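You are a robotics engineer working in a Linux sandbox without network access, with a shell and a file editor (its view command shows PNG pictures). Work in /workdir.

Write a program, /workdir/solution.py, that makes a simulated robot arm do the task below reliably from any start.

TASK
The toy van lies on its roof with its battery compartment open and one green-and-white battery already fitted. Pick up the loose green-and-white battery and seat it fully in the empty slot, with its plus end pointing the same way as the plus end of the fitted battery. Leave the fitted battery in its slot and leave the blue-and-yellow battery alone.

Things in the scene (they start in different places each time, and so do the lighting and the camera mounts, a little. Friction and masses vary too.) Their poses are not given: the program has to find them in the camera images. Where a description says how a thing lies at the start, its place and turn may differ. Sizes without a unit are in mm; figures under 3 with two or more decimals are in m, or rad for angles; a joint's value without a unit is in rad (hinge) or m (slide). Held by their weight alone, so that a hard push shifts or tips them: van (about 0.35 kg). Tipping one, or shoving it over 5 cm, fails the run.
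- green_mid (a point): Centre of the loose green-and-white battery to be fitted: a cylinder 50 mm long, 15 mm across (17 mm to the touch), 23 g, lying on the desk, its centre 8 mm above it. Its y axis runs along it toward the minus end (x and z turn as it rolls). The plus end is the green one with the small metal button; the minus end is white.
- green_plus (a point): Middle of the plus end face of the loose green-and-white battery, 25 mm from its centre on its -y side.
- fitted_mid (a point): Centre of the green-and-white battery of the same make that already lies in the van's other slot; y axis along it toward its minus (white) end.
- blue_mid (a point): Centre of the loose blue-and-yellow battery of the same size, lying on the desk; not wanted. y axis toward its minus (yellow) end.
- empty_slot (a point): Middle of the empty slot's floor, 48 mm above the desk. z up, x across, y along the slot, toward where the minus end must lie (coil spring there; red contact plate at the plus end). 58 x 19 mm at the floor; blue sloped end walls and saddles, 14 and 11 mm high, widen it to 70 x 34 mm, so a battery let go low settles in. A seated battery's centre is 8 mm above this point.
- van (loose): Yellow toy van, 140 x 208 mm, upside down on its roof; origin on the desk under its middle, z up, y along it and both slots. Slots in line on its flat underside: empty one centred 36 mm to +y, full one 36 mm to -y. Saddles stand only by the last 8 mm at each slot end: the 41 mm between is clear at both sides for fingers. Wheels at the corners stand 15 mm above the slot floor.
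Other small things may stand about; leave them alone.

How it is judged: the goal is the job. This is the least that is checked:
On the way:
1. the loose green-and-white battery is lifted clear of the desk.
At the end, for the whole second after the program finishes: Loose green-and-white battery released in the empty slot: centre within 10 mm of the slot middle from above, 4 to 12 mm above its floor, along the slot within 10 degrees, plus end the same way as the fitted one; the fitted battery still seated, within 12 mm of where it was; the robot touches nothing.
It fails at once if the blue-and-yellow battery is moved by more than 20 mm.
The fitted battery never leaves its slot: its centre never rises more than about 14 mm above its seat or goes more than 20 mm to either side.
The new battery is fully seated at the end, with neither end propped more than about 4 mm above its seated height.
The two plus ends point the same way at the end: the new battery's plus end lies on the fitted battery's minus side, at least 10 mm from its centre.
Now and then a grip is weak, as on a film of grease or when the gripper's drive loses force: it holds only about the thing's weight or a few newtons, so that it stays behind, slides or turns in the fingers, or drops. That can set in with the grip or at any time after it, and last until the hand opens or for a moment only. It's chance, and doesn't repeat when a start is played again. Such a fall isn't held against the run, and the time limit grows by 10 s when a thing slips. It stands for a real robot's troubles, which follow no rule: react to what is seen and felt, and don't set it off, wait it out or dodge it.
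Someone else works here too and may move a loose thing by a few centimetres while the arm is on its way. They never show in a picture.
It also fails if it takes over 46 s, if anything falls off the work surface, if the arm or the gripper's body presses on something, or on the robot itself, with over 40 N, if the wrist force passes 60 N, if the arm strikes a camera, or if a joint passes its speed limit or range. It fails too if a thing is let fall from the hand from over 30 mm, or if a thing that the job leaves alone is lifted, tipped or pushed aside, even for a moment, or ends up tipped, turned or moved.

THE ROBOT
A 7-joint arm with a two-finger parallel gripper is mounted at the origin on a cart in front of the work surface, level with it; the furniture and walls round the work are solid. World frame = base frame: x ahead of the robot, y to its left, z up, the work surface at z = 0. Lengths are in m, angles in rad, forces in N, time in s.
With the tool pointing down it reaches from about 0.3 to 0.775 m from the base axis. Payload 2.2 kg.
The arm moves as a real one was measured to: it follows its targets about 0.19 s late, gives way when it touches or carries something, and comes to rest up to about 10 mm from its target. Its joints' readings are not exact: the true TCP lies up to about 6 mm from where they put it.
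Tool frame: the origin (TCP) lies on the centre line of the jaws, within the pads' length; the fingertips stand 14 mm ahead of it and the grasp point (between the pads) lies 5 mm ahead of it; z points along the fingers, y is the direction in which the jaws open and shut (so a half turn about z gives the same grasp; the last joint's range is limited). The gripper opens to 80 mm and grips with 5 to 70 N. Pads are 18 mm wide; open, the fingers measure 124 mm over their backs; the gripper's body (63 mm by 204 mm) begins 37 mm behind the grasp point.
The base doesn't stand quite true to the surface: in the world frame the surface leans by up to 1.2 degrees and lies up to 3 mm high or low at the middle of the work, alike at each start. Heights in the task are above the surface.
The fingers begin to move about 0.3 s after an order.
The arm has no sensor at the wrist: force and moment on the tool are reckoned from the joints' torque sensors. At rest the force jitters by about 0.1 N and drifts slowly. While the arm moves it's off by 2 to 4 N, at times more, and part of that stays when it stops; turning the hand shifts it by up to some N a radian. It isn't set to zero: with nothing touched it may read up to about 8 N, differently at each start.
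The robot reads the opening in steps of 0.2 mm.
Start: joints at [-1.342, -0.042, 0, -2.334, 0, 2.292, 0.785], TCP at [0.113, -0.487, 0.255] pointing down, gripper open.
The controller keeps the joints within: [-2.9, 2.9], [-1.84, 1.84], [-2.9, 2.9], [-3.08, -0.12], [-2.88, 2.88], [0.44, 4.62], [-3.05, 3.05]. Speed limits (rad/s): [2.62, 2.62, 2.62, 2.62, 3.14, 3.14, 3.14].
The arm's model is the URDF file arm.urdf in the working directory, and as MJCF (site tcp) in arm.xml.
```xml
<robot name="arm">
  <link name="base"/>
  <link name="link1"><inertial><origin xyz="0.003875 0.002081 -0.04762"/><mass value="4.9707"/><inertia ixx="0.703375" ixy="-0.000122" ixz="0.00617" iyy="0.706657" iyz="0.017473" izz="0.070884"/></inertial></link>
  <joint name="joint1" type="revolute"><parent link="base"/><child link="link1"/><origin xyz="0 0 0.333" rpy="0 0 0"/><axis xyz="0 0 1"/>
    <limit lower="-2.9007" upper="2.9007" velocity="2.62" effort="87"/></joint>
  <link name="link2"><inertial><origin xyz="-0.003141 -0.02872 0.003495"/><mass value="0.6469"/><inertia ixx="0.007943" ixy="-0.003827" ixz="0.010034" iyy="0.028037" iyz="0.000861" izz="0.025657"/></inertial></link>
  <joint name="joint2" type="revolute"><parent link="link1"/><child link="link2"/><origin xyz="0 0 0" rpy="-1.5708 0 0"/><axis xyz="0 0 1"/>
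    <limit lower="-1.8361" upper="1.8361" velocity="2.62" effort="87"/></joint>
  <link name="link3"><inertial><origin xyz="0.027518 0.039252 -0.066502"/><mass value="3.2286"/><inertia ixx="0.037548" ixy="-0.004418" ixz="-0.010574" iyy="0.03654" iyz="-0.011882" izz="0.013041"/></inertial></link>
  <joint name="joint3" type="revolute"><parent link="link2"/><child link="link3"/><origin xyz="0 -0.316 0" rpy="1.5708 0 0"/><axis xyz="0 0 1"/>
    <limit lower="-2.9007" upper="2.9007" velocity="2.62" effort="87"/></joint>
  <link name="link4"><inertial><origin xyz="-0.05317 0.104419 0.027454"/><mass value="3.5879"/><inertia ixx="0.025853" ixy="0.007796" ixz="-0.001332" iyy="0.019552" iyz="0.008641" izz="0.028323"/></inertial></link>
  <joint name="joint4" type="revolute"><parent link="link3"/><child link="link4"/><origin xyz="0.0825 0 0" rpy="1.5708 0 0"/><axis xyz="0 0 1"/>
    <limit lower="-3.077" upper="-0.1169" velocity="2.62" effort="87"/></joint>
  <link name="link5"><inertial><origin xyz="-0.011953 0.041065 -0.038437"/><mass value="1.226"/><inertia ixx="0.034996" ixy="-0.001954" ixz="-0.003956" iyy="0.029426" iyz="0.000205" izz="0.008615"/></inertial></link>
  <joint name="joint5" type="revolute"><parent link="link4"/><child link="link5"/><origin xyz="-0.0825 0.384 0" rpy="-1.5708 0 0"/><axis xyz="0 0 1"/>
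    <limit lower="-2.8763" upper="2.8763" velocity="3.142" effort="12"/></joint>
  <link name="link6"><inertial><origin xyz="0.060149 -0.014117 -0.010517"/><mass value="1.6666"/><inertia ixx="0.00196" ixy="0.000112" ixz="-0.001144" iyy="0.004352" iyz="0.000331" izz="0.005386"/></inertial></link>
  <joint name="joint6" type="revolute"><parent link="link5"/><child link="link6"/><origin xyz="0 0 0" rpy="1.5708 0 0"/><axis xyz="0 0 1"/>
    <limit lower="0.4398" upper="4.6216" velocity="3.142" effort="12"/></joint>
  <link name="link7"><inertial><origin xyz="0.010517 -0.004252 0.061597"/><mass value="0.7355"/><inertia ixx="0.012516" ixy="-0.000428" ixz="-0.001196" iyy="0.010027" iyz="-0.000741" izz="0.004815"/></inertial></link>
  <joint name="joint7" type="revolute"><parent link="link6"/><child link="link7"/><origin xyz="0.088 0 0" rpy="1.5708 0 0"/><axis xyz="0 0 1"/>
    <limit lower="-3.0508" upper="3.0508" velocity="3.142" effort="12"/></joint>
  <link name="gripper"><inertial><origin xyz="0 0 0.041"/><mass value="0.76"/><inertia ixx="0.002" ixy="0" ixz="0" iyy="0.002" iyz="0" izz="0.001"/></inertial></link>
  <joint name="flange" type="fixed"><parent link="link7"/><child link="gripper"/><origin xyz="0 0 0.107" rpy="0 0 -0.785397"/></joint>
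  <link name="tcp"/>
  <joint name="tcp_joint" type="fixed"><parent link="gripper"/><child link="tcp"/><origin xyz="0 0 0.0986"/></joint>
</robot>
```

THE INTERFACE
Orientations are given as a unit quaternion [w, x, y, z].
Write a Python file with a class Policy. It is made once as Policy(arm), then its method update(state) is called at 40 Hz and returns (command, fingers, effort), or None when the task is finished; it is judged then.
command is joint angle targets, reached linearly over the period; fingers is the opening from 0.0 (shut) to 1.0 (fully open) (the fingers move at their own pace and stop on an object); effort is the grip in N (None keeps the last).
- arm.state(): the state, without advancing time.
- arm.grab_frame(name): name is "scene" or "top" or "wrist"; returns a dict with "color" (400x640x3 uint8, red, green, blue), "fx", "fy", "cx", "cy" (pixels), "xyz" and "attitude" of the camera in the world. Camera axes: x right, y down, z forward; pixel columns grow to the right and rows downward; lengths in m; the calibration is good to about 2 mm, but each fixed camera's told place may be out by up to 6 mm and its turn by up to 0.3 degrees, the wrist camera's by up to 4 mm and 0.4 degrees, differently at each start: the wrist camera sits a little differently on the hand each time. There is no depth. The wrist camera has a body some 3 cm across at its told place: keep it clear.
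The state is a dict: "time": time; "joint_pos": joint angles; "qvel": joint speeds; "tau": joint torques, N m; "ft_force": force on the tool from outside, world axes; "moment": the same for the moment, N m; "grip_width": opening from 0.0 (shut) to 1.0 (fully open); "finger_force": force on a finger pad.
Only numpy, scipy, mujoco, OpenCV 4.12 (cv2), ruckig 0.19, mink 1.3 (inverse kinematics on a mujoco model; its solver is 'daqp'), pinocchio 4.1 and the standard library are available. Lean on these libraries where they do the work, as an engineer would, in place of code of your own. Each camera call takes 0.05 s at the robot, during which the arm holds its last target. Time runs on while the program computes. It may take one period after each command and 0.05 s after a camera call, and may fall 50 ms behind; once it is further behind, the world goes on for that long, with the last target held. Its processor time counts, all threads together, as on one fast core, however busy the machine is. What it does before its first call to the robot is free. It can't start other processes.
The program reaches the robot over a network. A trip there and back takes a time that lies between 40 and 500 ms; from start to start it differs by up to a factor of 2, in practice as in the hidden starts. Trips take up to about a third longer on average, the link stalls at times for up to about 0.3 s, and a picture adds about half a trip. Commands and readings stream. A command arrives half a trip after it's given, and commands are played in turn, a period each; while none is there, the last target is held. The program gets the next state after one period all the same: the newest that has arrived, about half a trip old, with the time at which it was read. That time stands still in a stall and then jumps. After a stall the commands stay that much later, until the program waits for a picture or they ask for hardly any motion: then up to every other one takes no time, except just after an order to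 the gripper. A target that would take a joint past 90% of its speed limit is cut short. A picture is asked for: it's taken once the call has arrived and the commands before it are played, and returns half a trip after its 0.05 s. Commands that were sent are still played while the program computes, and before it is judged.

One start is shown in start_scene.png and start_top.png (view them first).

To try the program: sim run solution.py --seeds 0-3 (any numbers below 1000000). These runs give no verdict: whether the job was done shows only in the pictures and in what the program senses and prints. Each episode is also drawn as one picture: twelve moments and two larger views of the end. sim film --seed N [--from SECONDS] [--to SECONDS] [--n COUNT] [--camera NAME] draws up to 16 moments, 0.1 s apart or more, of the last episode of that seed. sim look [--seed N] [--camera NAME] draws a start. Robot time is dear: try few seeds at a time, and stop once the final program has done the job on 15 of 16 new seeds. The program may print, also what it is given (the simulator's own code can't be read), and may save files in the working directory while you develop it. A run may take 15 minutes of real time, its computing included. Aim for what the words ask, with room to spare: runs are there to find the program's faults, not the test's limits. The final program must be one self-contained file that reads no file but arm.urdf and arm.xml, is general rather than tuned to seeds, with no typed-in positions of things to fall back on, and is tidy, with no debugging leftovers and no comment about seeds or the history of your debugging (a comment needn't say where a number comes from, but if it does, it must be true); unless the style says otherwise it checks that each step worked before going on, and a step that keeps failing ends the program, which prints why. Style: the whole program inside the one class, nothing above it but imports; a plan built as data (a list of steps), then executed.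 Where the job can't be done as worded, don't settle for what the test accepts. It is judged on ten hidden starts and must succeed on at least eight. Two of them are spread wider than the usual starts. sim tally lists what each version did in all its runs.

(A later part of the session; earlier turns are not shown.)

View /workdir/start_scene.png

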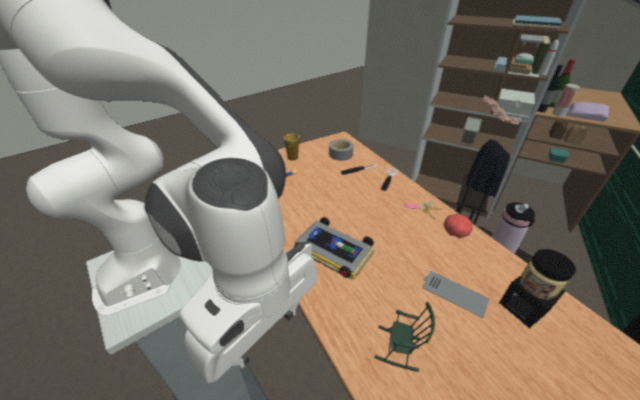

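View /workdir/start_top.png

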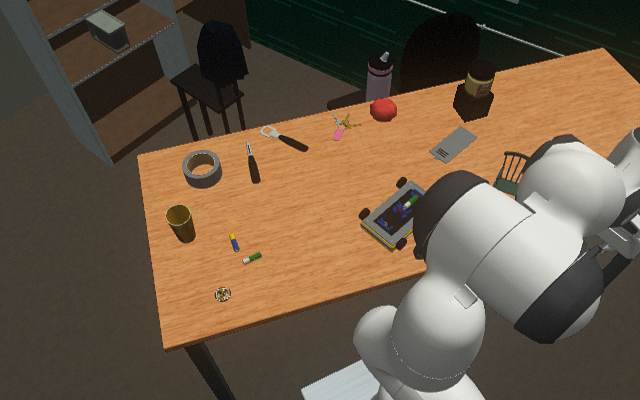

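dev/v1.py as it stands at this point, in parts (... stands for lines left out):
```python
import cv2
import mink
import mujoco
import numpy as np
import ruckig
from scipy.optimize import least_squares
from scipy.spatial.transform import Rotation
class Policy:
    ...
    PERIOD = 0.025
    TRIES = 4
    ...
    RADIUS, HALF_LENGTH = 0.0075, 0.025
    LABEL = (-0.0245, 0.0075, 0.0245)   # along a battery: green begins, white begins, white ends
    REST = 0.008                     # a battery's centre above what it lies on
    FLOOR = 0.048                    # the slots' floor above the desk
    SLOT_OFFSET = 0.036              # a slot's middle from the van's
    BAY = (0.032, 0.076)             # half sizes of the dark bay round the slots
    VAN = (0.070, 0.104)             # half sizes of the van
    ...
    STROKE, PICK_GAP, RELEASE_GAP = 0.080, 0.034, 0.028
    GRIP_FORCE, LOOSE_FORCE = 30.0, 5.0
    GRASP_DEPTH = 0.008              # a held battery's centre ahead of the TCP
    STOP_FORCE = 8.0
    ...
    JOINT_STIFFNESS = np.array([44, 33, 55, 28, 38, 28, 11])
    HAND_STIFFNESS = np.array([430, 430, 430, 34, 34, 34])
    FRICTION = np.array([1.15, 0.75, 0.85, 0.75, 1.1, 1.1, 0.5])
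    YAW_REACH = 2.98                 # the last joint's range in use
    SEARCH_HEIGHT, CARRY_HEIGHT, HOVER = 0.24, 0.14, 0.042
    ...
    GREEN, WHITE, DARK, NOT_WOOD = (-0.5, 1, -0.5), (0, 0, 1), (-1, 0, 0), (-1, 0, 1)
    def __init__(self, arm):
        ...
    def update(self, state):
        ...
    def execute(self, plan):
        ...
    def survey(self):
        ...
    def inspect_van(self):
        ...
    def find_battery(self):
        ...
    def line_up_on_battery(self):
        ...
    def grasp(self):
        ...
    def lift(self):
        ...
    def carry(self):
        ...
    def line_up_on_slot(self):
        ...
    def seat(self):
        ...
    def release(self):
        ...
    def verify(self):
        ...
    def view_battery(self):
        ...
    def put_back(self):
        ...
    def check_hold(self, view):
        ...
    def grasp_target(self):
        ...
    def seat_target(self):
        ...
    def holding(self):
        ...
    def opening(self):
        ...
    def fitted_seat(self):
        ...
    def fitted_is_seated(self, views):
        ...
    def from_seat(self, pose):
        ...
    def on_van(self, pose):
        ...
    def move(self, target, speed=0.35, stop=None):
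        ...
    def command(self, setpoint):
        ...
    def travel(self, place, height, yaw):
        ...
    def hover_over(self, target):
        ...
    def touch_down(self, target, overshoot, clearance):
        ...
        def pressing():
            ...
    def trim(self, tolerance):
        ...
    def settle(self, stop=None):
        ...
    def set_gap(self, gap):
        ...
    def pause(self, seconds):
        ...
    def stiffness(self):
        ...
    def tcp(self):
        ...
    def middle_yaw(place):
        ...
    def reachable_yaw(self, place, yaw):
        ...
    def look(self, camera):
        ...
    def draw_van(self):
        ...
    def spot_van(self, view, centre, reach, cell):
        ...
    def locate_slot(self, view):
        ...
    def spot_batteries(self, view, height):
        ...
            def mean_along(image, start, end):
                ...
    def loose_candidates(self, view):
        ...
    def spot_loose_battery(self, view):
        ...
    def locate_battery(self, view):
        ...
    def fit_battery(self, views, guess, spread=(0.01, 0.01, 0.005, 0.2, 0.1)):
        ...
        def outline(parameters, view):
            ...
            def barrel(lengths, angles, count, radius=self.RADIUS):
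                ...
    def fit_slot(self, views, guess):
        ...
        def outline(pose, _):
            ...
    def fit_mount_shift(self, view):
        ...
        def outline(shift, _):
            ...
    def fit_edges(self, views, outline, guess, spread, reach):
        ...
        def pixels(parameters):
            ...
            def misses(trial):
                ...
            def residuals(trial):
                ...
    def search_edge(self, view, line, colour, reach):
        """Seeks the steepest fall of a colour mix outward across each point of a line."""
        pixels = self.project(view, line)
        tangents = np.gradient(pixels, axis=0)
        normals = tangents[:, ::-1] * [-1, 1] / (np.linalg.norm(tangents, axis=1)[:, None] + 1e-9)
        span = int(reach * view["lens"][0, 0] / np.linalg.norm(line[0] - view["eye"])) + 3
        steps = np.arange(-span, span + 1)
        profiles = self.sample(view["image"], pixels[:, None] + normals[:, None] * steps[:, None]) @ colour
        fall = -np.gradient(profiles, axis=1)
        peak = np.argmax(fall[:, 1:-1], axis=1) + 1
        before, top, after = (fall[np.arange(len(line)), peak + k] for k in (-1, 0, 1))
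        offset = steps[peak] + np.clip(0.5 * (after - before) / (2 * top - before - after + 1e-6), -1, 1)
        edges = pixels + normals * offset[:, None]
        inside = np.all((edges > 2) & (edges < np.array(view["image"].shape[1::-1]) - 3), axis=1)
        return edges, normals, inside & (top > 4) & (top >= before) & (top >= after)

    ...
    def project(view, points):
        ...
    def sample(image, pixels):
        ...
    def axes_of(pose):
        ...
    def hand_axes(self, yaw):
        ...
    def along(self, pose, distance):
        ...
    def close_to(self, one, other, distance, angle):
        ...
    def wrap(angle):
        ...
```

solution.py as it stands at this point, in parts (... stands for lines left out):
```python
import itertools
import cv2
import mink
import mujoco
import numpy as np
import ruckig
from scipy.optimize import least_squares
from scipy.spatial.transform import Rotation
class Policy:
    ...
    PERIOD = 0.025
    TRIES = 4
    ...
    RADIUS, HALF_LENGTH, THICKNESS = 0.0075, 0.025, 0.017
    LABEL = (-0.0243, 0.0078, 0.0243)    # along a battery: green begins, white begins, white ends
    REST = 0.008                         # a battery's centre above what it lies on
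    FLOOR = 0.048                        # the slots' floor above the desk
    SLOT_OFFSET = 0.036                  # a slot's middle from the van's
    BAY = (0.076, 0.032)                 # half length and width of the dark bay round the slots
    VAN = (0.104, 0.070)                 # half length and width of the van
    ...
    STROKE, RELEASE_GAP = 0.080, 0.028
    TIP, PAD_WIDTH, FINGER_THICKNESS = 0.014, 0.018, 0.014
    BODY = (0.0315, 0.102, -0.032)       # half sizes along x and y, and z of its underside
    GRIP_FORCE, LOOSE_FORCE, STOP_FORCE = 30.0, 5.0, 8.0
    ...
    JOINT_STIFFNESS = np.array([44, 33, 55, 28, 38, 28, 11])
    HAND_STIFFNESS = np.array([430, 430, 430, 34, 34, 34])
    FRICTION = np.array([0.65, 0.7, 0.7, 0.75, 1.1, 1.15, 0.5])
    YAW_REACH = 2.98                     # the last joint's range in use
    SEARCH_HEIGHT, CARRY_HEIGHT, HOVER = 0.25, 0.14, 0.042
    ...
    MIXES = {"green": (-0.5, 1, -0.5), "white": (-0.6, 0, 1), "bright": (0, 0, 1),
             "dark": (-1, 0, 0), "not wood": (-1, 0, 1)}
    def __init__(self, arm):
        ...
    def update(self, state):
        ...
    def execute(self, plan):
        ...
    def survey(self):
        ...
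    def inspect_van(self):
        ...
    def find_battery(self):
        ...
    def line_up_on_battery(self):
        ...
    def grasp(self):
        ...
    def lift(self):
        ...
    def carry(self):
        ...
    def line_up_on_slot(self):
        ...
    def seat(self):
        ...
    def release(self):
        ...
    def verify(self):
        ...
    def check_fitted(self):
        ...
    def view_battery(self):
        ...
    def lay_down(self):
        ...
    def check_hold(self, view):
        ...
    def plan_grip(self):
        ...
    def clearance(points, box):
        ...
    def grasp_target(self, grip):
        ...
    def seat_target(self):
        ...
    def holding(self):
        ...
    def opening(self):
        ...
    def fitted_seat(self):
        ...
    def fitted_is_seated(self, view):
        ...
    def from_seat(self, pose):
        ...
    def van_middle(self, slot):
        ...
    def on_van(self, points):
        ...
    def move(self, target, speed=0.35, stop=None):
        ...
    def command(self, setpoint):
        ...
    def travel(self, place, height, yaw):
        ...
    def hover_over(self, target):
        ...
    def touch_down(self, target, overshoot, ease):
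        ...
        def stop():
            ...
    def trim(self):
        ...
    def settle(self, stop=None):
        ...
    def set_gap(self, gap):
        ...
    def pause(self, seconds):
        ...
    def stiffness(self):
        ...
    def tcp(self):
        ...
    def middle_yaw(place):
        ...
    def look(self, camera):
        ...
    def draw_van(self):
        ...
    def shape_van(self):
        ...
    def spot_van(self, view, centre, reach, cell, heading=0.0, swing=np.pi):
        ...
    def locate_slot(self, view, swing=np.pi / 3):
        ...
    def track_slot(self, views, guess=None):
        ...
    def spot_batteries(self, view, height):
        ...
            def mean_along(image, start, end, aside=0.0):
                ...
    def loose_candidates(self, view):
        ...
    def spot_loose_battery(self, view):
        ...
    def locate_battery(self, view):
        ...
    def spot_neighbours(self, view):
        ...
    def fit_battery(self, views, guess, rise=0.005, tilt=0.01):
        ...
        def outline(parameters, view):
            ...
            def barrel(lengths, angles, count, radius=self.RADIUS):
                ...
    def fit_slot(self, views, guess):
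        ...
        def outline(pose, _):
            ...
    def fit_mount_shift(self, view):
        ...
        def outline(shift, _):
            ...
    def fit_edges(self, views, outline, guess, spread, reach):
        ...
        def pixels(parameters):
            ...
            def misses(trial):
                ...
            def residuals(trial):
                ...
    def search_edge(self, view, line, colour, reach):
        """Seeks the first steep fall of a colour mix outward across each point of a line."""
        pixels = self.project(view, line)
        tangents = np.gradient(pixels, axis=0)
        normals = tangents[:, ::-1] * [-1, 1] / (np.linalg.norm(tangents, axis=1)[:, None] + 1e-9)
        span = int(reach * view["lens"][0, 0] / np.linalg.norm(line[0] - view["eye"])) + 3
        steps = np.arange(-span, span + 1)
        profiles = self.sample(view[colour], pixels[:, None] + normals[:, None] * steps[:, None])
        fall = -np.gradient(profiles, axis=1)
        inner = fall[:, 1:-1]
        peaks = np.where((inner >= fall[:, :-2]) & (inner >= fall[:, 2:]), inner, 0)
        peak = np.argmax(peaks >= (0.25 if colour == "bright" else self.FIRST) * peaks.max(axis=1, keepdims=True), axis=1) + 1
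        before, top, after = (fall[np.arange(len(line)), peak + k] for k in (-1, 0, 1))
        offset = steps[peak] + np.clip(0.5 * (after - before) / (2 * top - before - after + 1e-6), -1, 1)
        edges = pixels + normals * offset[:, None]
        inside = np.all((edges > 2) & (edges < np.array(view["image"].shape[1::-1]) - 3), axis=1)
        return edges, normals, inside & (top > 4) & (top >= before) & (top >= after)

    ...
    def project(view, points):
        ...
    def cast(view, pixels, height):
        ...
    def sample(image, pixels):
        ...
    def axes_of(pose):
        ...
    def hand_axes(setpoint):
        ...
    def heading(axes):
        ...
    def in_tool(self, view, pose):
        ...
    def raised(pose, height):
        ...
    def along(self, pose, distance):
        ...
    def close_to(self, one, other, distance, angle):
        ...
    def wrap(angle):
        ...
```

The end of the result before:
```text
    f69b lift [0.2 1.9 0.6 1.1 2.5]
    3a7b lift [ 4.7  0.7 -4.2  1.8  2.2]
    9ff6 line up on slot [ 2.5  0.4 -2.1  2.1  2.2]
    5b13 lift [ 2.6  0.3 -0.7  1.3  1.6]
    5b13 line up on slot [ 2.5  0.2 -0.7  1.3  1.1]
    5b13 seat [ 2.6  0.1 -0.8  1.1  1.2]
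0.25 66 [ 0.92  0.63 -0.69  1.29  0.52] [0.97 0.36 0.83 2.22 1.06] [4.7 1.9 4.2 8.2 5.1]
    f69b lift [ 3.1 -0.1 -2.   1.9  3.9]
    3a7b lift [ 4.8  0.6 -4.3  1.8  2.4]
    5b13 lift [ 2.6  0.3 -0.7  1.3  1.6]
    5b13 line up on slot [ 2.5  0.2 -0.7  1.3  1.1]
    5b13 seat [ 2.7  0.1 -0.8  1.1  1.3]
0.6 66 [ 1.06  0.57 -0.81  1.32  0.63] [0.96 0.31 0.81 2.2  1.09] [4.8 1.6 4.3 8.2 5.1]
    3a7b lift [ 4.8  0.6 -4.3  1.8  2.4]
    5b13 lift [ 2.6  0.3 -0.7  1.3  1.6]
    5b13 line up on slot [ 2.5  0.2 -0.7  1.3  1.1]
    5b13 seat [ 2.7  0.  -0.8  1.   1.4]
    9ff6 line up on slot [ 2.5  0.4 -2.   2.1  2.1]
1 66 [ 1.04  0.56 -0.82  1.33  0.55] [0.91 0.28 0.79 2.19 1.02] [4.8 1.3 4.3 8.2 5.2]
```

```bash
cd /workdir; python3 - <<'E'
s=open('solution.py').read()
def rep(a,b):
    global s
    assert s.count(a)==1,(s.count(a),a); s=s.replace(a,b)
rep('''        peak = np.argmax(peaks >= (0.25 if colour == "bright" else self.FIRST) * peaks.max(axis=1, keepdims=True), axis=1) + 1
''','''        # The white label ends at the first clear fall; the grey end face's rim may be steeper.
        enough = 0.25 if colour == "bright" else 1.0
        peak = np.argmax(peaks >= enough * peaks.max(axis=1, keepdims=True), axis=1) + 1
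''')
rep("Seeks the first steep fall","Seeks the steepest fall")
open('solution.py','w').write(s)
E
cat solution.py | sed -n '1,420p'
```

```bash
cd /workdir; sed -n '420,900p' solution.py; awk 'length>112' solution.py
```

```text
import itertools

import cv2
import mink
import mujoco
import numpy as np
import ruckig
from scipy.optimize import least_squares
from scipy.spatial.transform import Rotation


class Policy:
    """Fits the loose green-and-white battery into the toy van's empty slot.

    The pose of a battery or of the slot is [x, y, z, yaw, pitch]: its middle and the
    direction toward its minus end. The hand points down and is commanded as
    [x, y, z, yaw, roll]; its x axis, the wrist camera's side, is kept toward the minus end.
    """

    PERIOD = 0.025
    TRIES = 4

    # Things (m).
    RADIUS, HALF_LENGTH, THICKNESS = 0.0075, 0.025, 0.017
    LABEL = (-0.0243, 0.0078, 0.0243)    # along a battery: green begins, white begins, white ends
    REST = 0.008                         # a battery's centre above what it lies on
    FLOOR = 0.048                        # the slots' floor above the desk
    SLOT_OFFSET = 0.036                  # a slot's middle from the van's
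    BAY = (0.076, 0.032)                 # half length and width of the dark bay round the slots
    VAN = (0.104, 0.070)                 # half length and width of the van

    # Hand (m, N).
    STROKE, RELEASE_GAP = 0.080, 0.028
    TIP, PAD_WIDTH, FINGER_THICKNESS = 0.014, 0.018, 0.014
    BODY = (0.0315, 0.102, -0.032)       # half sizes along x and y, and z of its underside
    GRIP_FORCE, LOOSE_FORCE, STOP_FORCE = 30.0, 5.0, 8.0

    # Arm. Its stiffness and friction are rough fits to logged moves.
    JOINT_STIFFNESS = np.array([44, 33, 55, 28, 38, 28, 11])
    HAND_STIFFNESS = np.array([430, 430, 430, 34, 34, 34])
    FRICTION = np.array([0.65, 0.7, 0.7, 0.75, 1.1, 1.15, 0.5])
    YAW_REACH = 2.98                     # the last joint's range in use
    SEARCH_HEIGHT, CARRY_HEIGHT, HOVER = 0.25, 0.14, 0.042

    # Mixes of red, green and blue in which a region is brighter than its surroundings.
    MIXES = {"green": (-0.5, 1, -0.5), "white": (-0.6, 0, 1), "bright": (0, 0, 1),
             "dark": (-1, 0, 0), "not wood": (-1, 0, 1)}

    def __init__(self, arm):
        self.arm = arm
        self.model = mujoco.MjModel.from_xml_path("arm.xml")
        self.data = mujoco.MjData(self.model)
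        self.ik = mink.Configuration(self.model)
        self.hand_task = mink.FrameTask("tcp", "site", 1.0, 0.5, lm_damping=1e-6)
        self.elbow_task = mink.PostureTask(self.model, cost=[0, 0, 0.1, 0, 0, 0, 0])
        self.elbow_task.set_target(np.zeros(7))
        self.van_picture, self.van_relief = self.draw_van(), self.shape_van()

        self.state = arm.state()
        self.joints = np.array(self.state["joint_pos"])
        self.ik.update(self.joints)
        position, axes = self.tcp()
        self.setpoint = np.r_[position, np.arctan2(axes[1, 0], axes[0, 0]), 0.0]
        self.push = np.zeros(7)          # torque added to overcome each joint's friction
        self.gap, self.effort = self.STROKE, self.GRIP_FORCE

        self.mount = None                # the wrist camera's told pose on the hand
        self.mount_shift = None          # its true place less its told place
        self.slot = self.battery = None  # latest poses
        self.neighbours = np.zeros((0, 3))   # points on the blue-and-yellow battery
        self.grip = None                 # how the battery is to be taken
        self.grip_depth = None           # the held battery's centre ahead of the TCP
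        self.in_hand = None              # the held battery's pose in the tool frame
        self.last_held = None            # where the hand last had the battery
        self.pick_place = None           # the hand's pose when it took the battery off the desk

        plan = [
            # step, what it does, where to go on if it fails, and if the battery has dropped
            ("survey", self.survey, "survey", None),
            ("inspect van", self.inspect_van, "survey", None),
            ("find battery", self.find_battery, "find battery", None),
            ("line up on battery", self.line_up_on_battery, "find battery", None),
            ("grasp", self.grasp, "inspect van", None),
            ("lift", self.lift, "find battery", None),
            ("carry", self.carry, "carry", "find battery"),
            ("line up on slot", self.line_up_on_slot, "find battery", "release"),
            ("seat", self.seat, "line up on slot", "release"),
            ("release", self.release, "release", None),
            ("verify", self.verify, "find battery", None),
            ("check fitted battery", self.check_fitted, "check fitted battery", None),
        ]
        self.running = self.execute(plan)

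    def update(self, state):
        self.state = state
        if self.holding():
            self.last_held = self.tcp()[0]
        try:
            next(self.running)
        except StopIteration:
            return None
        lead = np.linalg.solve(self.stiffness(), self.push)
        return self.joints + lead, self.gap / self.STROKE, self.effort

    def execute(self, plan):
        """Runs the plan. A step yields once a period and returns why it failed, or None."""
        names = [row[0] for row in plan]
        failures = dict.fromkeys(names, 0)
        index = 0
        while index < len(plan):
            name, step, if_failed, if_dropped = plan[index]
            problem = yield from step()
            if problem is None:
                index += 1
                continue
            failures[name] += 1
            if failures[name] == self.TRIES:
                print(f"Giving up: '{name}' failed {self.TRIES} times: {problem}.")
                return
            print(f"{self.state['time']:.1f} s: '{name}' failed: {problem}.")
            index = names.index(if_dropped if if_dropped and not self.holding() else if_failed)
        print(f"Battery seated after {self.state['time']:.1f} s.")

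    # ------------------------------------------------------------------ steps

    def survey(self):
        """Finds the van and the loose battery roughly, with the fixed cameras."""
        yield from self.pause(0.05)
        if self.mount is None:
            self.look("wrist")
        matches = []
        for camera in ("top", "scene"):
            view = self.look(camera)
            matches.append((*self.spot_van(view, np.array([0.55, 0.0]), 0.55, 0.005), view))
            if matches[-1][0] > 0.7:
                break
        score, slot, view = max(matches, key=lambda match: match[0])
        if score < 0.4:
            return "no fixed camera sees the van"
        _, self.slot = self.spot_van(view, self.van_middle(slot), 0.125, 0.0025)
        self.battery = self.spot_loose_battery(matches[0][2])
        return None

    def inspect_van(self):
        """Measures the van from above and checks which way the fitted battery lies."""
        for _ in range(2):
            yield from self.travel(self.along(self.slot, -0.05), self.SEARCH_HEIGHT, self.slot[3])
            view = self.look("wrist")
            if self.locate_slot(view, swing=np.pi) and self.fitted_is_seated(view):
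                return None
        return "cannot make out the van with its fitted battery"

    def find_battery(self):
        """Empties the hand and searches until the wrist camera has the loose battery."""
        if self.holding():
            yield from self.lay_down()
        self.gap = self.STROKE
        if self.battery is not None and (yield from self.view_battery()):
            return None
        places = [0.5 * np.array([np.cos(bearing), np.sin(bearing)]) for bearing in (0.0, 0.5, -0.5)]
        if self.last_held is not None:
            places.insert(0, self.last_held)
        for place in places:
            yield from self.travel(place, self.SEARCH_HEIGHT, self.setpoint[3])
            for camera in ("wrist", "top", "scene"):
                self.battery = self.spot_loose_battery(self.look(camera))
                if self.battery is not None and (yield from self.view_battery()):
                    return None
        self.battery = None
        return "cannot see the loose battery"

    def line_up_on_battery(self):
        """Hovers with the jaws over the battery until a fresh picture agrees."""
        for _ in range(4):
            self.grip = self.plan_grip()
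            if self.grip is None:
                return "the battery is turned beyond the wrist's range"
            self.gap, before = self.grip["gap"], self.battery
            yield from self.hover_over(self.grasp_target(self.grip))
            view = self.look("wrist")
            pose = self.fit_battery([view], before)
            if pose is not None:
                self.battery = pose
            elif not self.locate_battery(view):
                return "lost sight of the battery"
            if self.close_to(self.battery, before, 0.006, 0.1):
                return None
        return "the battery's measured place keeps changing"

    def grasp(self):
        """Lowers the jaws round the battery, checks it is between them and closes."""
        aim = self.grasp_target(self.grip)
        reached = yield from self.touch_down(aim, overshoot=0.006, ease=0.001)
        if reached > aim[2] + 0.0065:
            return "the hand met something on the way down"
        view = self.look("wrist")
        pose = self.fit_battery([view], self.battery)
        if pose is None:
            return "the battery is not between the jaws"
        along, across, depth, _, pitch = self.in_tool(view, pose)
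        if abs(along) > 0.010 or abs(across) > 0.008:
            return "the battery is not between the jaws"
        self.battery, self.grip_depth = pose, depth
        self.in_hand = np.array([along, 0.0, depth, 0.0, pitch])
        if self.pick_place is None or not self.on_van(pose[:3]):
            self.pick_place = self.setpoint
        yield from self.set_gap(0.0)
        if not self.holding():
            yield from self.set_gap(self.grip["gap"])
            return "the jaws did not close on the battery"
        return None

    def lift(self):
        """Lifts the battery and checks that it came along and lies well in the jaws."""
        yield from self.move(np.r_[self.setpoint[:2], self.CARRY_HEIGHT, self.setpoint[3:]])
        yield from self.pause(0.1)
        if not self.holding():
            return "the battery stayed behind or dropped"
        return self.check_hold(self.look("wrist"))

    def carry(self):
        """Brings the battery over the van and measures the slot afresh."""
        for height in (self.CARRY_HEIGHT + 0.02, self.SEARCH_HEIGHT):
            yield from self.travel(self.along(self.slot, -0.04), height, self.slot[3])
            if not self.holding():
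                self.battery = None
                return "the battery slipped out"
            if self.locate_slot(self.look("wrist")):
                return None
        return "cannot make out the van"

    def line_up_on_slot(self):
        """Hovers with the battery over the slot until a picture of both agrees."""
        for _ in range(4):
            aim = self.seat_target()
            yield from self.hover_over(aim)
            view = self.look("wrist")
            problem = self.check_hold(view)
            if problem is None and not self.track_slot([view]):
                problem = yield from self.carry()
            elif problem is None and self.close_to(self.seat_target(), aim, 0.005, 0.07):
                return None
            if problem:
                return problem
        return "the slot's measured place keeps changing"

    def seat(self):
        """Lowers the battery into the slot and checks it is there before letting go."""
        yield from self.touch_down(self.seat_target(), overshoot=0.003, ease=0.0)
        view = self.look("wrist")
        problem = self.check_hold(view)
        if problem:
            return problem
        if not self.track_slot([view]):
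            return "the van is not where it was"
        along, across, up = self.from_seat(self.battery)
        low_end = up - self.HALF_LENGTH * abs(np.sin(self.battery[4]))
        if abs(along) > 0.005 or abs(across) > 0.005 or low_end > 0.006:
            return "the battery did not go down into the slot"
        return None

    def release(self):
        """Opens the jaws a little and lifts them out."""
        yield from self.set_gap(self.RELEASE_GAP)
        if self.opening() < self.RELEASE_GAP - 0.004:
            return "the jaws did not open"
        yield from self.move(self.raised(self.setpoint, self.HOVER), speed=0.15)
        yield from self.settle()
        return None

    def verify(self):
        """Checks from two viewpoints that the new battery lies level in its slot."""
        self.gap = self.STROKE
        views = [self.look("wrist")]
        yield from self.travel(self.along(self.slot, -0.055), self.CARRY_HEIGHT + 0.02, self.slot[3])
        views.append(self.look("wrist"))
        if not self.track_slot(views):
            self.locate_slot(views[1])
        self.battery = self.fit_battery(views, self.raised(self.slot, self.REST), tilt=0.1)
        if self.battery is None:
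            self.battery = self.spot_loose_battery(views[1])
            return "the battery is not in its seat"
        along, across, up = self.from_seat(self.battery)
        high_end = up + self.HALF_LENGTH * abs(self.battery[4] - self.slot[4])
        if (abs(along) > 0.007 or abs(across) > 0.005 or high_end > 0.003
                or abs(self.wrap(self.battery[3] - self.slot[3])) > 0.14):
            return "the battery is not fully seated"
        return None

    def check_fitted(self):
        """Checks that the other battery is still in its slot."""
        yield from self.pause(0.05)
        return None if self.fitted_is_seated(self.look("wrist")) else "it is not seen in its slot"

    # ----------------------------------------------------------- step helpers

    def view_battery(self):
        """Measures the battery from above where it is thought to lie; False if it isn't there."""
        height = max(self.CARRY_HEIGHT, self.battery[2] + 0.11)
        yield from self.travel(self.along(self.battery, -0.03), height, self.battery[3])
        return self.locate_battery(self.look("wrist"))

    def lay_down(self):
        """Lays a badly held battery where it was taken; a loose grip lets it turn level there."""
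        yield from self.travel(self.pick_place, self.CARRY_HEIGHT, self.pick_place[3])
        if self.holding():
            aim = np.r_[self.pick_place[:3], self.setpoint[3], self.pick_place[4]]
            yield from self.move(self.raised(aim, self.HOVER))
            self.effort = self.LOOSE_FORCE
            yield from self.touch_down(aim, overshoot=0.003, ease=0.0)
            self.effort = self.GRIP_FORCE
            yield from self.set_gap(self.RELEASE_GAP)
        self.battery = np.r_[self.last_held[:2], self.REST, self.setpoint[3], 0.0]

    def check_hold(self, view):
        """Measures the battery in the jaws; returns what is wrong with the hold, or None."""
        if not self.holding():
            self.battery = None
            return "the battery slipped out"
        position, axes = view["hand"]
        guess = np.r_[position + axes @ [self.in_hand[0], 0, self.grip_depth],
                      self.heading(axes) + self.in_hand[3:]]
        pose = self.fit_battery([view], guess, rise=0.0018, tilt=0.12)
        if pose is None or abs(pose[4]) > 0.4:
            return "the battery has turned in the jaws"
        self.battery = pose
        self.in_hand = self.in_tool(view, pose) * [1, 0, 1, 1, 1]      # the jaws centre it sideways
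        return "the battery has slid along the jaws" if abs(self.in_hand[0]) > 0.010 else None

    def plan_grip(self):
        """Picks the plainest grip that keeps the hand off the van and the other battery.

        The hand may be turned off the battery's line (closing turns the battery to it),
        shifted along it, rolled to raise one end of its body, and opened less. The plainest
        grip is a little toward the plus end, which keeps that end in the wrist camera's view.
        """
        van = np.r_[self.van_middle(self.slot), self.slot[2]] + self.van_relief @ self.axes_of(self.slot).T
        points = np.vstack([van, self.neighbours])
        points = points[(np.linalg.norm(points - self.battery[:3], axis=1) < 0.14)
                        & (points[:, 2] > self.battery[2] - 0.003)]
        best, lowest = None, np.inf
        for turn, roll, shift, slack in itertools.product(
                (0, 0.08, -0.08, 0.17, -0.17, 0.33, -0.33, 0.5, -0.5), (0, 0.08, -0.08, 0.15, -0.15),
                (-0.003, -0.006, 0.003), (0.017, 0.011)):
            cost = 4 * abs(turn) + 20 * abs(roll) + 200 * abs(shift + 0.003) + 100 * (0.017 - slack)
            gap = self.THICKNESS / np.cos(turn) + self.PAD_WIDTH * np.tan(abs(turn)) + slack
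            back = gap / 2 + self.FINGER_THICKNESS
            bite = self.REST - 0.001 - back * np.sin(abs(roll))    # fingertips past the battery's centre
            if cost >= lowest or bite < 0.002:
                continue
            grip = {"turn": turn, "roll": roll, "shift": shift, "gap": gap, "depth": self.TIP - bite}
            target = self.grasp_target(grip)
            if abs(target[3] - self.middle_yaw(target)) > self.YAW_REACH:
                continue
            local = (points - target[:3]) @ self.hand_axes(target)
            fingertips, fingers = (self.PAD_WIDTH / 2, back, self.TIP), (0.011, back + 0.008, -0.008)
            clearance = min(self.clearance(local, box) for box in (self.BODY, fingers, fingertips))
            cost += 800 * max(0.0, 0.008 - clearance)
            if cost < lowest:
                best, lowest = grip, cost
        return best

    @staticmethod
    def clearance(points, box):
        """Least signed distance of tool-frame points from a box that is open to the wrist."""
        outside = np.c_[abs(points[:, :2]), points[:, 2]] - box
        distances = np.linalg.norm(np.maximum(outside, 0), axis=1) + np.minimum(outside.max(axis=1), 0)
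        return distances.min(initial=np.inf)

    def grasp_target(self, grip):
        yaw = self.setpoint[3] + self.wrap(self.battery[3] + grip["turn"] - self.setpoint[3])
        target = np.r_[self.along(self.battery, grip["shift"]), yaw, grip["roll"]]
        target[:3] -= grip["depth"] * self.hand_axes(target)[:, 2]
        return target

    def seat_target(self):
        """Where the hand holds the battery's lower end on the slot's floor."""
        yaw = self.setpoint[3] + self.wrap(self.slot[3] - self.in_hand[3] - self.setpoint[3])
        target = np.r_[self.slot[:3], yaw, 0.0]
        target[:3] -= self.hand_axes(target) @ self.in_hand[:3]
        target[2] += self.REST + self.HALF_LENGTH * abs(np.sin(self.in_hand[4]))
        target[2] = max(target[2], self.slot[2] + self.TIP)
        return target

    def holding(self):
        return self.gap == 0.0 and 0.012 < self.opening() < 0.021

    def opening(self):
        return self.state["grip_width"] * self.STROKE

    def fitted_seat(self):
        return self.raised(np.r_[self.along(self.slot, -2 * self.SLOT_OFFSET), self.slot[3:]], self.REST)

    def fitted_is_seated(self, view):
        seat = self.fitted_seat()
        pose = self.fit_battery([view], seat, rise=0.003)
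        return pose is not None and np.linalg.norm(pose[:3] - seat[:3]) < 0.010

    def from_seat(self, pose):
        """A battery's offset from its seat in the empty slot: along, across, up."""
        return (pose[:3] - self.slot[:3]) @ self.axes_of(self.slot) - [0, 0, self.REST]

    def van_middle(self, slot):
        return self.along(slot, -self.SLOT_OFFSET)[:2]

    def on_van(self, points):
        local = (points[..., :2] - self.van_middle(self.slot)) @ self.axes_of(self.slot)[:2, :2]
        return np.all(abs(local) < self.VAN, axis=-1)

    # ----------------------------------------------------------------- motion

    def move(self, target, speed=0.35, stop=None):
        """Moves in a straight line; ends early once stop() holds."""
        request = ruckig.InputParameter(5)
        request.current_position, request.target_position = list(self.setpoint), list(target)
        request.max_velocity = [speed] * 3 + [2.0, 0.5]
        request.max_acceleration = [1.0] * 3 + [6.0, 3.0]
        request.max_jerk = [6.0] * 3 + [40.0, 20.0]
        request.synchronization = ruckig.Synchronization.Phase
        path = ruckig.Trajectory(5)
```

```text
        path = ruckig.Trajectory(5)
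        ruckig.Ruckig(5).calculate(request, path)
        for tick in range(1, int(path.duration / self.PERIOD) + 2):
            if stop and stop():
                return
            self.command(np.array(path.at_time(min(tick * self.PERIOD, path.duration))[0]))
            yield

    def command(self, setpoint):
        """Solves for the joints; each is pushed past its friction in the way it moves."""
        self.hand_task.set_target(mink.SE3.from_rotation_and_translation(
            mink.SO3.from_matrix(self.hand_axes(setpoint)), setpoint[:3]))
        for _ in range(2):
            step = mink.solve_ik(self.ik, [self.hand_task, self.elbow_task], 1.0, "daqp", 1e-8)
            self.ik.integrate_inplace(step, 1.0)
        self.push = self.FRICTION * np.clip(
            0.9 * self.push / self.FRICTION + 1000 * (self.ik.q - self.joints), -1, 1)
        self.joints, self.setpoint = self.ik.q, setpoint

    def travel(self, place, height, yaw):
        """Rises clear of the things, goes to a place and comes to rest."""
        if self.setpoint[2] < self.CARRY_HEIGHT - 0.03:
            yield from self.move(np.r_[self.setpoint[:2], self.CARRY_HEIGHT - 0.01, self.setpoint[3:]])
        middle = self.middle_yaw(place)
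        yaw = middle + np.clip(self.wrap(yaw - middle), -self.YAW_REACH, self.YAW_REACH)
        yield from self.move(np.r_[place[:2], height, yaw, 0.0])
        yield from self.settle()

    def hover_over(self, target):
        above = self.raised(target, self.HOVER)
        if self.setpoint[2] < above[2] - 0.01:
            yield from self.move(np.r_[self.setpoint[:2], above[2], self.setpoint[3:]], speed=0.15)
        yield from self.move(above, speed=0.2)
        yield from self.trim()

    def touch_down(self, target, overshoot, ease):
        """Lowers the hand until it rests lightly on something, and gives the height reached.

        It then eases off upward. A dropped battery stops it too.
        """
        unloaded, was_holding = self.state["ft_force"][2], self.holding()

        def stop():
            pressing = self.state["ft_force"][2] - unloaded > self.STOP_FORCE
            return pressing or (was_holding and not self.holding())

        yield from self.move(self.raised(target, 0.007), speed=0.06, stop=stop)
        yield from self.move(self.raised(target, -overshoot), speed=0.03, stop=stop)
        yield from self.settle(stop=stop)
        reached = self.tcp()[0][2]
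        yield from self.move(np.r_[self.setpoint[:2], reached + ease, self.setpoint[3:]], speed=0.1)
        yield from self.settle()
        return reached

    def trim(self):
        """Nudges the joints that stuck off their targets until the hand is over its own."""
        yield from self.settle()
        for _ in range(2):
            if np.linalg.norm(self.tcp()[0][:2] - self.setpoint[:2]) < 0.0025:
                return
            error = self.joints - self.state["joint_pos"]
            way = np.sign(error)
            withstood = way * (self.push + self.stiffness() @ error)
            self.push = way * np.clip(withstood, self.FRICTION, 2 * self.FRICTION) * (abs(error) > 0.001)
            yield from self.pause(0.1)
            yield from self.settle()

    def settle(self, stop=None):
        """Waits until the arm has followed its commands and stands still."""
        start = self.state["time"]
        while not (stop and stop()):
            yield
            waited = self.state["time"] - start
            behind = abs(self.joints - self.state["joint_pos"]) > 0.04
            moving = np.max(abs(self.state["qvel"])) > 0.015
            if waited > 1.2 or (waited > 0.35 and not moving and not behind.any()):
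                return

    def set_gap(self, gap):
        """Orders an opening and waits until the fingers have moved and stopped."""
        self.gap = gap
        start = changed = self.state["time"]
        first = last = self.opening()
        while self.state["time"] - start < 1.6:
            yield
            if abs(self.opening() - last) > 0.0003:
                changed, last = self.state["time"], self.opening()
            if abs(last - first) > 0.003 and self.state["time"] - changed > 0.15:
                return

    def pause(self, seconds):
        for _ in range(round(seconds / self.PERIOD)):
            yield

    def stiffness(self):
        """Joint torques per radian that the joints are off their targets."""
        jacobian = self.ik.get_frame_jacobian("tcp", "site")
        return np.diag(self.JOINT_STIFFNESS) + jacobian.T @ (self.HAND_STIFFNESS[:, None] * jacobian)

    def tcp(self):
        self.data.qpos[:] = self.state["joint_pos"]
        mujoco.mj_kinematics(self.model, self.data)
        site = self.data.site("tcp")
        return site.xpos.copy(), site.xmat.reshape(3, 3).copy()

    @staticmethod
    def middle_yaw(place):
        """The hand's yaw over a place with the last joint in the middle of its range."""
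        return np.arctan2(place[1], place[0]) + np.pi / 4

    # -------------------------------------------------------- finding things

    def look(self, camera):
        """Takes a picture; a wrist view also carries the hand's pose at that moment."""
        frame = self.arm.grab_frame(camera)
        view = {
            "image": cv2.GaussianBlur(frame["color"].astype(np.float32), (0, 0), 0.6),
            "lens": np.array([[frame["fx"], 0, frame["cx"]], [0, frame["fy"], frame["cy"]], [0, 0, 1]]),
            "eye": np.array(frame["xyz"]),
            "axes": Rotation.from_quat(frame["attitude"], scalar_first=True).as_matrix(),
        }
        for name, mix in self.MIXES.items():
            view[name] = view["image"] @ np.float32(mix)
        # Closing fills in the white lettering on the green label.
        view["green"] = cv2.morphologyEx(view["green"], cv2.MORPH_CLOSE, np.ones((9, 9), np.uint8))
        if camera == "wrist":
            if self.mount is None:
                position, axes = self.tcp()
                self.mount = axes.T @ (view["eye"] - position), axes.T @ view["axes"]
            axes = view["axes"] @ self.mount[1].T
            view["hand"] = view["eye"] - axes @ self.mount[0], axes
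            if self.mount_shift is None:
                self.mount_shift = self.fit_mount_shift(view)
            if self.mount_shift is not None:
                view["eye"] = view["eye"] + axes @ self.mount_shift
        return view

    def draw_van(self):
        """The van's underside at 1 mm a pixel, the empty slot to the right."""
        picture = np.full((100, 190, 3), 135, np.float32)
        blue, red = (25, 80, 190), (150, 25, 35)
        for (start, end, half_width), colour in (
                ((-76, 76, 32), (45, 42, 45)), ((-71, -57, 18), blue), ((-15, 15, 18), blue),
                ((57, 71, 18), blue), ((-57, -15, 7), (45, 42, 45)), ((7, 15, 7), (45, 42, 45)),
                ((57, 65, 7), (100, 100, 100)), ((3, 7, 7), red), ((-68, -61, 7), red),
                ((-61, -29, 7), (35, 115, 40)), ((-29, -11, 7), (210, 205, 195))):
            picture[50 - half_width:50 + half_width, 95 + start:95 + end] = colour
        return picture

    def shape_van(self):
        """Points on the van's top (along, across, above the slot floor), from its middle."""
        plate = itertools.product(np.linspace(-0.104, 0.104, 27), np.linspace(-0.051, 0.051, 11), [0.0])
        wheels = [(axle + 0.017 * np.sin(angle), side * out, 0.017 * np.cos(angle) - 0.002)
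                  for axle in (-0.074, 0.074) for side in (-1, 1) for out in (0.053, 0.062, 0.070)
                  for angle in np.linspace(-np.pi / 2, np.pi / 2, 7)]
        walls = itertools.product((-0.071, -0.057, -0.015, 0.0, 0.015, 0.057, 0.071), (-0.017, 0.017), [0.013])
        fitted = itertools.product(np.linspace(-0.061, -0.011, 6), (-0.005, 0.005), [0.015])
        return np.array([*plate, *wheels, *walls, *fitted])

    def spot_van(self, view, centre, reach, cell, heading=0.0, swing=np.pi):
        """Matches the van's picture to the view laid flat; gives the score and a rough slot pose."""
        pattern = cv2.resize(self.van_picture, None, fx=0.001 / cell, fy=0.001 / cell,
                             interpolation=cv2.INTER_AREA)
        size = int(2 * reach / cell)
        matches = []
        for yaw in heading + np.arange(-swing, swing, np.pi / 18):
            axes = self.axes_of([0, 0, 0, yaw, 0])
            corner = np.r_[centre, self.FLOOR + 0.004] - reach * (axes[:, 0] + axes[:, 1])
            grid = np.c_[cell * axes[:, :2], corner - view["eye"]]
            flat = cv2.warpPerspective(view["image"], view["lens"] @ view["axes"].T @ grid, (size, size),
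                                       flags=cv2.INTER_LINEAR | cv2.WARP_INVERSE_MAP)
            _, score, _, at = cv2.minMaxLoc(cv2.matchTemplate(flat, pattern, cv2.TM_CCOEFF_NORMED))
            middle = (np.array(at) + (np.array(pattern.shape[1::-1]) - 1) / 2) * cell
            place = corner + axes[:, :2] @ (middle + [self.SLOT_OFFSET, 0])
            matches.append((score, np.r_[place[:2], self.FLOOR, yaw, 0.0]))
        return max(matches, key=lambda match: match[0])

    def locate_slot(self, view, swing=np.pi / 3):
        """Updates the slot's pose from a wrist view of the whole van; False if it isn't seen."""
        score, rough = self.spot_van(view, self.van_middle(self.slot), 0.18, 0.004, self.slot[3], swing)
        return score > 0.4 and self.track_slot([view], rough)

    def track_slot(self, views, guess=None):
        """Updates the slot's pose from a close guess, by default the last; False if none fits."""
        slot = self.fit_slot(views, self.slot if guess is None else guess)
        if slot is not None:
            self.slot = slot
        return slot is not None

    def spot_batteries(self, view, height):
        """Rough poses, best first, of green patches with a white end, taken at a height."""
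        red, green, blue = cv2.split(view["image"])
        is_green = ((green > 0.97 * red + 3) & (green > 1.25 * blue + 8)).astype(np.uint8)
        is_green = cv2.morphologyEx(is_green, cv2.MORPH_CLOSE, np.ones((5, 5), np.uint8))
        whiteness = 2 * np.minimum(np.minimum(red, green), blue) - np.maximum(np.maximum(red, green), blue)
        _, labels, stats, centres = cv2.connectedComponentsWithStats(is_green)
        yaws = np.arange(0, 2 * np.pi, np.pi / 36)
        ways = np.c_[np.cos(yaws), np.sin(yaws), 0 * yaws]
        found = []
        for label in np.flatnonzero(stats[1:, cv2.CC_STAT_AREA] > 15) + 1:
            middle = self.cast(view, centres[label], height)
            depth = (middle - view["eye"]) @ view["axes"][:, 2]
            area = stats[label, cv2.CC_STAT_AREA] * (depth / view["lens"][0, 0]) ** 2
            if depth < 0 or not 1.2e-4 < area < 1.2e-3 or not 0.25 < np.hypot(*middle[:2]) < 0.8:
                continue

            def mean_along(image, start, end, aside=0.0):
                lengths = np.linspace(start, end, 7)[:, None]
                points = middle + ways[:, None] * lengths + aside * np.cross([0, 0, 1], ways)[:, None]
                return self.sample(image, self.project(view, points)).mean(axis=1)

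            brightness, greenness = (np.median(image[labels == label]) for image in (green, view["green"]))
            beside = np.maximum(*(mean_along(whiteness, 0.019, 0.030, aside) for aside in (-0.015, 0.015)))
            end = mean_along(whiteness, 0.019, 0.030)
            white = np.clip(np.minimum(end, 3 * (end - beside)) / brightness, 0, 1.5)
            score = white * mean_along(is_green.astype(np.float32), -0.014, 0.014)
            if score.max() > 0.3 and greenness > 25:
                way = np.maximum(score - 0.8 * score.max(), 0) @ ways
                pose = np.r_[middle, np.arctan2(way[1], way[0]), 0.0]
                pose[:3] = self.along(pose, -np.mean(self.LABEL[:2]))
                found.append((score.max() * greenness, pose))
        return [pose for _, pose in sorted(found, key=lambda item: -item[0])]

    def loose_candidates(self, view):
        """Rough poses, on the desk or on the van, of batteries other than the fitted one."""
        on_desk = self.spot_batteries(view, self.REST)
        on_top = [pose for pose in self.spot_batteries(view, self.FLOOR + self.REST) if self.on_van(pose[:3])]
        fitted = self.fitted_seat()[:3] - view["eye"]
        fitted /= np.linalg.norm(fitted)
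        return [pose for pose in on_top + on_desk
                if np.linalg.norm(np.cross(pose[:3] - view["eye"], fitted)) > 0.014]

    def spot_loose_battery(self, view):
        return next(iter(self.loose_candidates(view)), None)

    def locate_battery(self, view):
        """Updates the loose battery's pose from a wrist view, trying the nearest candidate first."""
        expected = self.battery[:3]
        for guess in sorted(self.loose_candidates(view), key=lambda pose: np.linalg.norm(pose[:3] - expected)):
            pose = self.fit_battery([view], guess, rise=0.008, tilt=0.1 if guess[2] > self.FLOOR else 0.01)
            if pose is not None and abs(pose[2] - guess[2]) < 0.022:
                self.battery, self.neighbours = pose, self.spot_neighbours(view)
                return True
        return False

    def spot_neighbours(self, view):
        """Points on top of whatever is blue or yellow on the desk, apart from the van."""
        red, green, blue = cv2.split(view["image"][::3, ::3])
        coloured = (blue > 1.3 * np.maximum(red, green) + 10) | ((green > 0.75 * red) & (blue < 0.25 * red))
        pixels = 3 * np.argwhere(coloured & (red + blue > green))[:, ::-1]
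        low, high = (self.cast(view, pixels, height) for height in (self.REST, self.FLOOR + self.REST))
        return low[~self.on_van(low) & ~self.on_van(high)] + [0, 0, self.REST]

    # ------------------------------------------------------ measuring things

    def fit_battery(self, views, guess, rise=0.005, tilt=0.01):
        """Fits the label's outline; rise and tilt say how unsure the guess's height and pitch are.

        Shading narrows the outline, so each colour's radius is fitted too.
        """
        def outline(parameters, view):
            centre, axis = parameters[:3], self.axes_of(parameters)[:, 0]
            side = np.cross(axis, view["eye"] - centre)
            limb = np.arccos(min(self.RADIUS / np.linalg.norm(side), 1.0))
            side /= np.linalg.norm(side)
            front = np.cross(side, axis)

            def barrel(lengths, angles, count, radius=self.RADIUS):
                share = np.arange(count)[:, None] / (count - 1)
                length, angle = (first + share * (last - first) for first, last in (lengths, angles))
                return centre + length * axis + radius * (np.cos(angle) * front + np.sin(angle) * side)

            plus, joint, minus = self.LABEL
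            lines = [(barrel((joint, joint), (0.8, -0.8), 12), "green"),
                     (barrel((plus, plus), (-0.8, 0.8), 12), "green"),
                     (barrel((minus, minus), (0.8, -0.8), 12), "bright")]
            for low, high, radius, colour in ((plus, joint, parameters[5], "green"),
                                              (joint, minus, parameters[6], "white")):
                low, high = low + 0.002, high - 0.002
                lines += [(barrel((low, high), (limb, limb), 10, radius), colour),
                          (barrel((high, low), (-limb, -limb), 10, radius), colour)]
            return lines

        spread = np.array([0.01, 0.01, rise, 0.2, tilt, 0.0006, 0.0006])
        best, most = None, 0.55
        for reach in (0.003, 0.008):
            fit, support = self.fit_edges(views, outline, np.r_[guess, 0.0068, 0.0068], spread, reach)
            if support.mean() > most and min(support[0], max(support[1:3])) > 0.4:
                best, most = fit[:5], support.mean()
            if most > 0.85:
                break
        return best

    def fit_slot(self, views, guess):
        """Fits the rim of the dark bay, less the stretch that the far end wall hides."""
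        long, wide = self.BAY
        inset, wall = 0.003, 0.024
        rim = [np.linspace((long, inset - wide, 0), (long, wide - inset, 0), 20),
               np.linspace((long - inset, wide, 0), (inset - long, wide, 0), 40),
               np.linspace((inset - long, -wide, 0), (long - inset, -wide, 0), 40),
               np.linspace((-long, wide - inset, 0), (-long, wall, 0), 4),
               np.linspace((-long, -wall, 0), (-long, inset - wide, 0), 4)]

        def outline(pose, _):
            axes = self.axes_of(pose)
            return [(pose[:3] + (line - [self.SLOT_OFFSET, 0, 0]) @ axes.T, "dark") for line in rim]

        pose, support = self.fit_edges(views, outline, guess, (0.01, 0.01, 0.006, 0.1, 0.015), 0.009)
        return pose if support[0] > 0.5 and min(support[1:3]) > 0.2 else None

    def fit_mount_shift(self, view):
        """Finds how far the wrist camera is off its told place from the fingertips' outline."""
        position, axes = view["hand"]
        half_gap = self.opening() / 2
        edges = (((8.2, 12.5, 10.7), (8.2, 2.0, 10.7)),      # mm from the jaw's face: front,
                 ((8.2, 14.0, -1.5), (8.2, 14.0, 9.0)),      # back,
                 ((-8.2, 1.5, -4.5), (-8.2, 7.0, -4.5)))     # the pad's far upper edge

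        def outline(shift, _):
            lines = []
            for side in (1, -1):
                for ends in edges:
                    points = (np.linspace(*ends, 8) / 1000 + [0, half_gap, 0]) * [1, side, 1]
                    lines.append((position + (points[::side] - shift) @ axes.T, "not wood"))
            return lines

        shift, support = self.fit_edges([view], outline, np.zeros(3), np.full(3, 0.004), 0.006)
        return shift if min(support) > 0.6 and np.linalg.norm(shift) < 0.009 else None

    def fit_edges(self, views, outline, guess, spread, reach):
        """Fits a model's outline to the edges in the views.

        outline(parameters, view) gives (points, name of a colour mix) for each line, running
        anticlockwise round its region as the camera sees it. Returns the parameters
        and, for each line, the share of its points that lie on an edge.
        """
        def pixels(parameters):
            return np.vstack([self.project(view, np.vstack([line for line, _ in outline(parameters, view)]))
                              for view in views])

        parameters = np.array(guess, float)
        for share in (1.0, 0.5, 0.25, 0.12):
            searches = [self.search_edge(view, line, colour, share * reach)
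                        for view in views for line, colour in outline(parameters, view)]
            edges, normals, seen = (np.concatenate(part) for part in zip(*searches))

            def misses(trial):
                return np.sum((pixels(trial) - edges) * normals, axis=1)

            def residuals(trial):
                knee = max(3 * share, 0.6)      # pixels; stray edges beyond it count for little
                return np.r_[knee * np.arcsinh(misses(trial)[seen] / knee), (trial - guess) / spread]

            parameters = least_squares(residuals, parameters, x_scale=spread, max_nfev=6).x
        on_edge = seen & (abs(misses(parameters)) < 1.7)
        lines = np.split(on_edge, np.cumsum([len(search[0]) for search in searches])[:-1])
        return parameters, np.reshape([line.mean() for line in lines], (len(views), -1)).mean(axis=0)

    def search_edge(self, view, line, colour, reach):
        """Seeks the steepest fall of a colour mix outward across each point of a line."""
        pixels = self.project(view, line)
        tangents = np.gradient(pixels, axis=0)
        normals = tangents[:, ::-1] * [-1, 1] / (np.linalg.norm(tangents, axis=1)[:, None] + 1e-9)
        span = int(reach * view["lens"][0, 0] / np.linalg.norm(line[0] - view["eye"])) + 3
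        steps = np.arange(-span, span + 1)
        profiles = self.sample(view[colour], pixels[:, None] + normals[:, None] * steps[:, None])
        fall = -np.gradient(profiles, axis=1)
        inner = fall[:, 1:-1]
        peaks = np.where((inner >= fall[:, :-2]) & (inner >= fall[:, 2:]), inner, 0)
        # The white label ends at the first clear fall; the grey end face's rim may be steeper.
        enough = 0.25 if colour == "bright" else 1.0
        peak = np.argmax(peaks >= enough * peaks.max(axis=1, keepdims=True), axis=1) + 1
        before, top, after = (fall[np.arange(len(line)), peak + k] for k in (-1, 0, 1))
        offset = steps[peak] + np.clip(0.5 * (after - before) / (2 * top - before - after + 1e-6), -1, 1)
        edges = pixels + normals * offset[:, None]
        inside = np.all((edges > 2) & (edges < np.array(view["image"].shape[1::-1]) - 3), axis=1)
        return edges, normals, inside & (top > 4) & (top >= before) & (top >= after)

    # --------------------------------------------------------------- geometry

    @staticmethod
    def project(view, points):
        rays = (points - view["eye"]) @ view["axes"] @ view["lens"].T
        return rays[..., :2] / np.maximum(rays[..., 2:], 1e-3)

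    @staticmethod
    def cast(view, pixels, height):
        """Where the rays through pixels meet the level plane at a height."""
        rays = np.insert(pixels, 2, 1, axis=-1) @ np.linalg.inv(view["lens"]).T @ view["axes"].T
        return view["eye"] + rays * (height - view["eye"][2]) / rays[..., 2:]

    @staticmethod
    def sample(image, pixels):
        return cv2.remap(image, pixels.astype(np.float32), None, cv2.INTER_LINEAR,
                         borderMode=cv2.BORDER_REPLICATE)

    @staticmethod
    def axes_of(pose):
        """Columns: along a pose toward its minus end, across it, up."""
        (cos_yaw, cos_pitch), (sin_yaw, sin_pitch) = np.cos(pose[3:5]), np.sin(pose[3:5])
        return np.array([[cos_yaw * cos_pitch, -sin_yaw, -cos_yaw * sin_pitch],
                         [sin_yaw * cos_pitch, cos_yaw, -sin_yaw * sin_pitch],
                         [sin_pitch, 0.0, cos_pitch]])

    @staticmethod
    def hand_axes(setpoint):
        return Rotation.from_euler("xz", [np.pi + setpoint[4], setpoint[3]]).as_matrix()

    @staticmethod
    def heading(axes):
        """Yaw and pitch of a frame's x axis."""
        return np.array([np.arctan2(axes[1, 0], axes[0, 0]), np.arcsin(axes[2, 0])])

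    def in_tool(self, view, pose):
        """A pose's place in the tool frame of a wrist view, and its yaw and pitch less the hand's."""
        position, axes = view["hand"]
        return np.r_[(pose[:3] - position) @ axes, self.wrap(pose[3:] - self.heading(axes))]

    @staticmethod
    def raised(pose, height):
        return pose + [0, 0, height, 0, 0]

    def along(self, pose, distance):
        return pose[:3] + distance * self.axes_of(pose)[:, 0]

    def close_to(self, one, other, distance, angle):
        return np.linalg.norm(one[:3] - other[:3]) < distance and abs(self.wrap(one[3] - other[3])) < angle

    @staticmethod
    def wrap(angle):
        return (angle + np.pi) % (2 * np.pi) - np.pi
```

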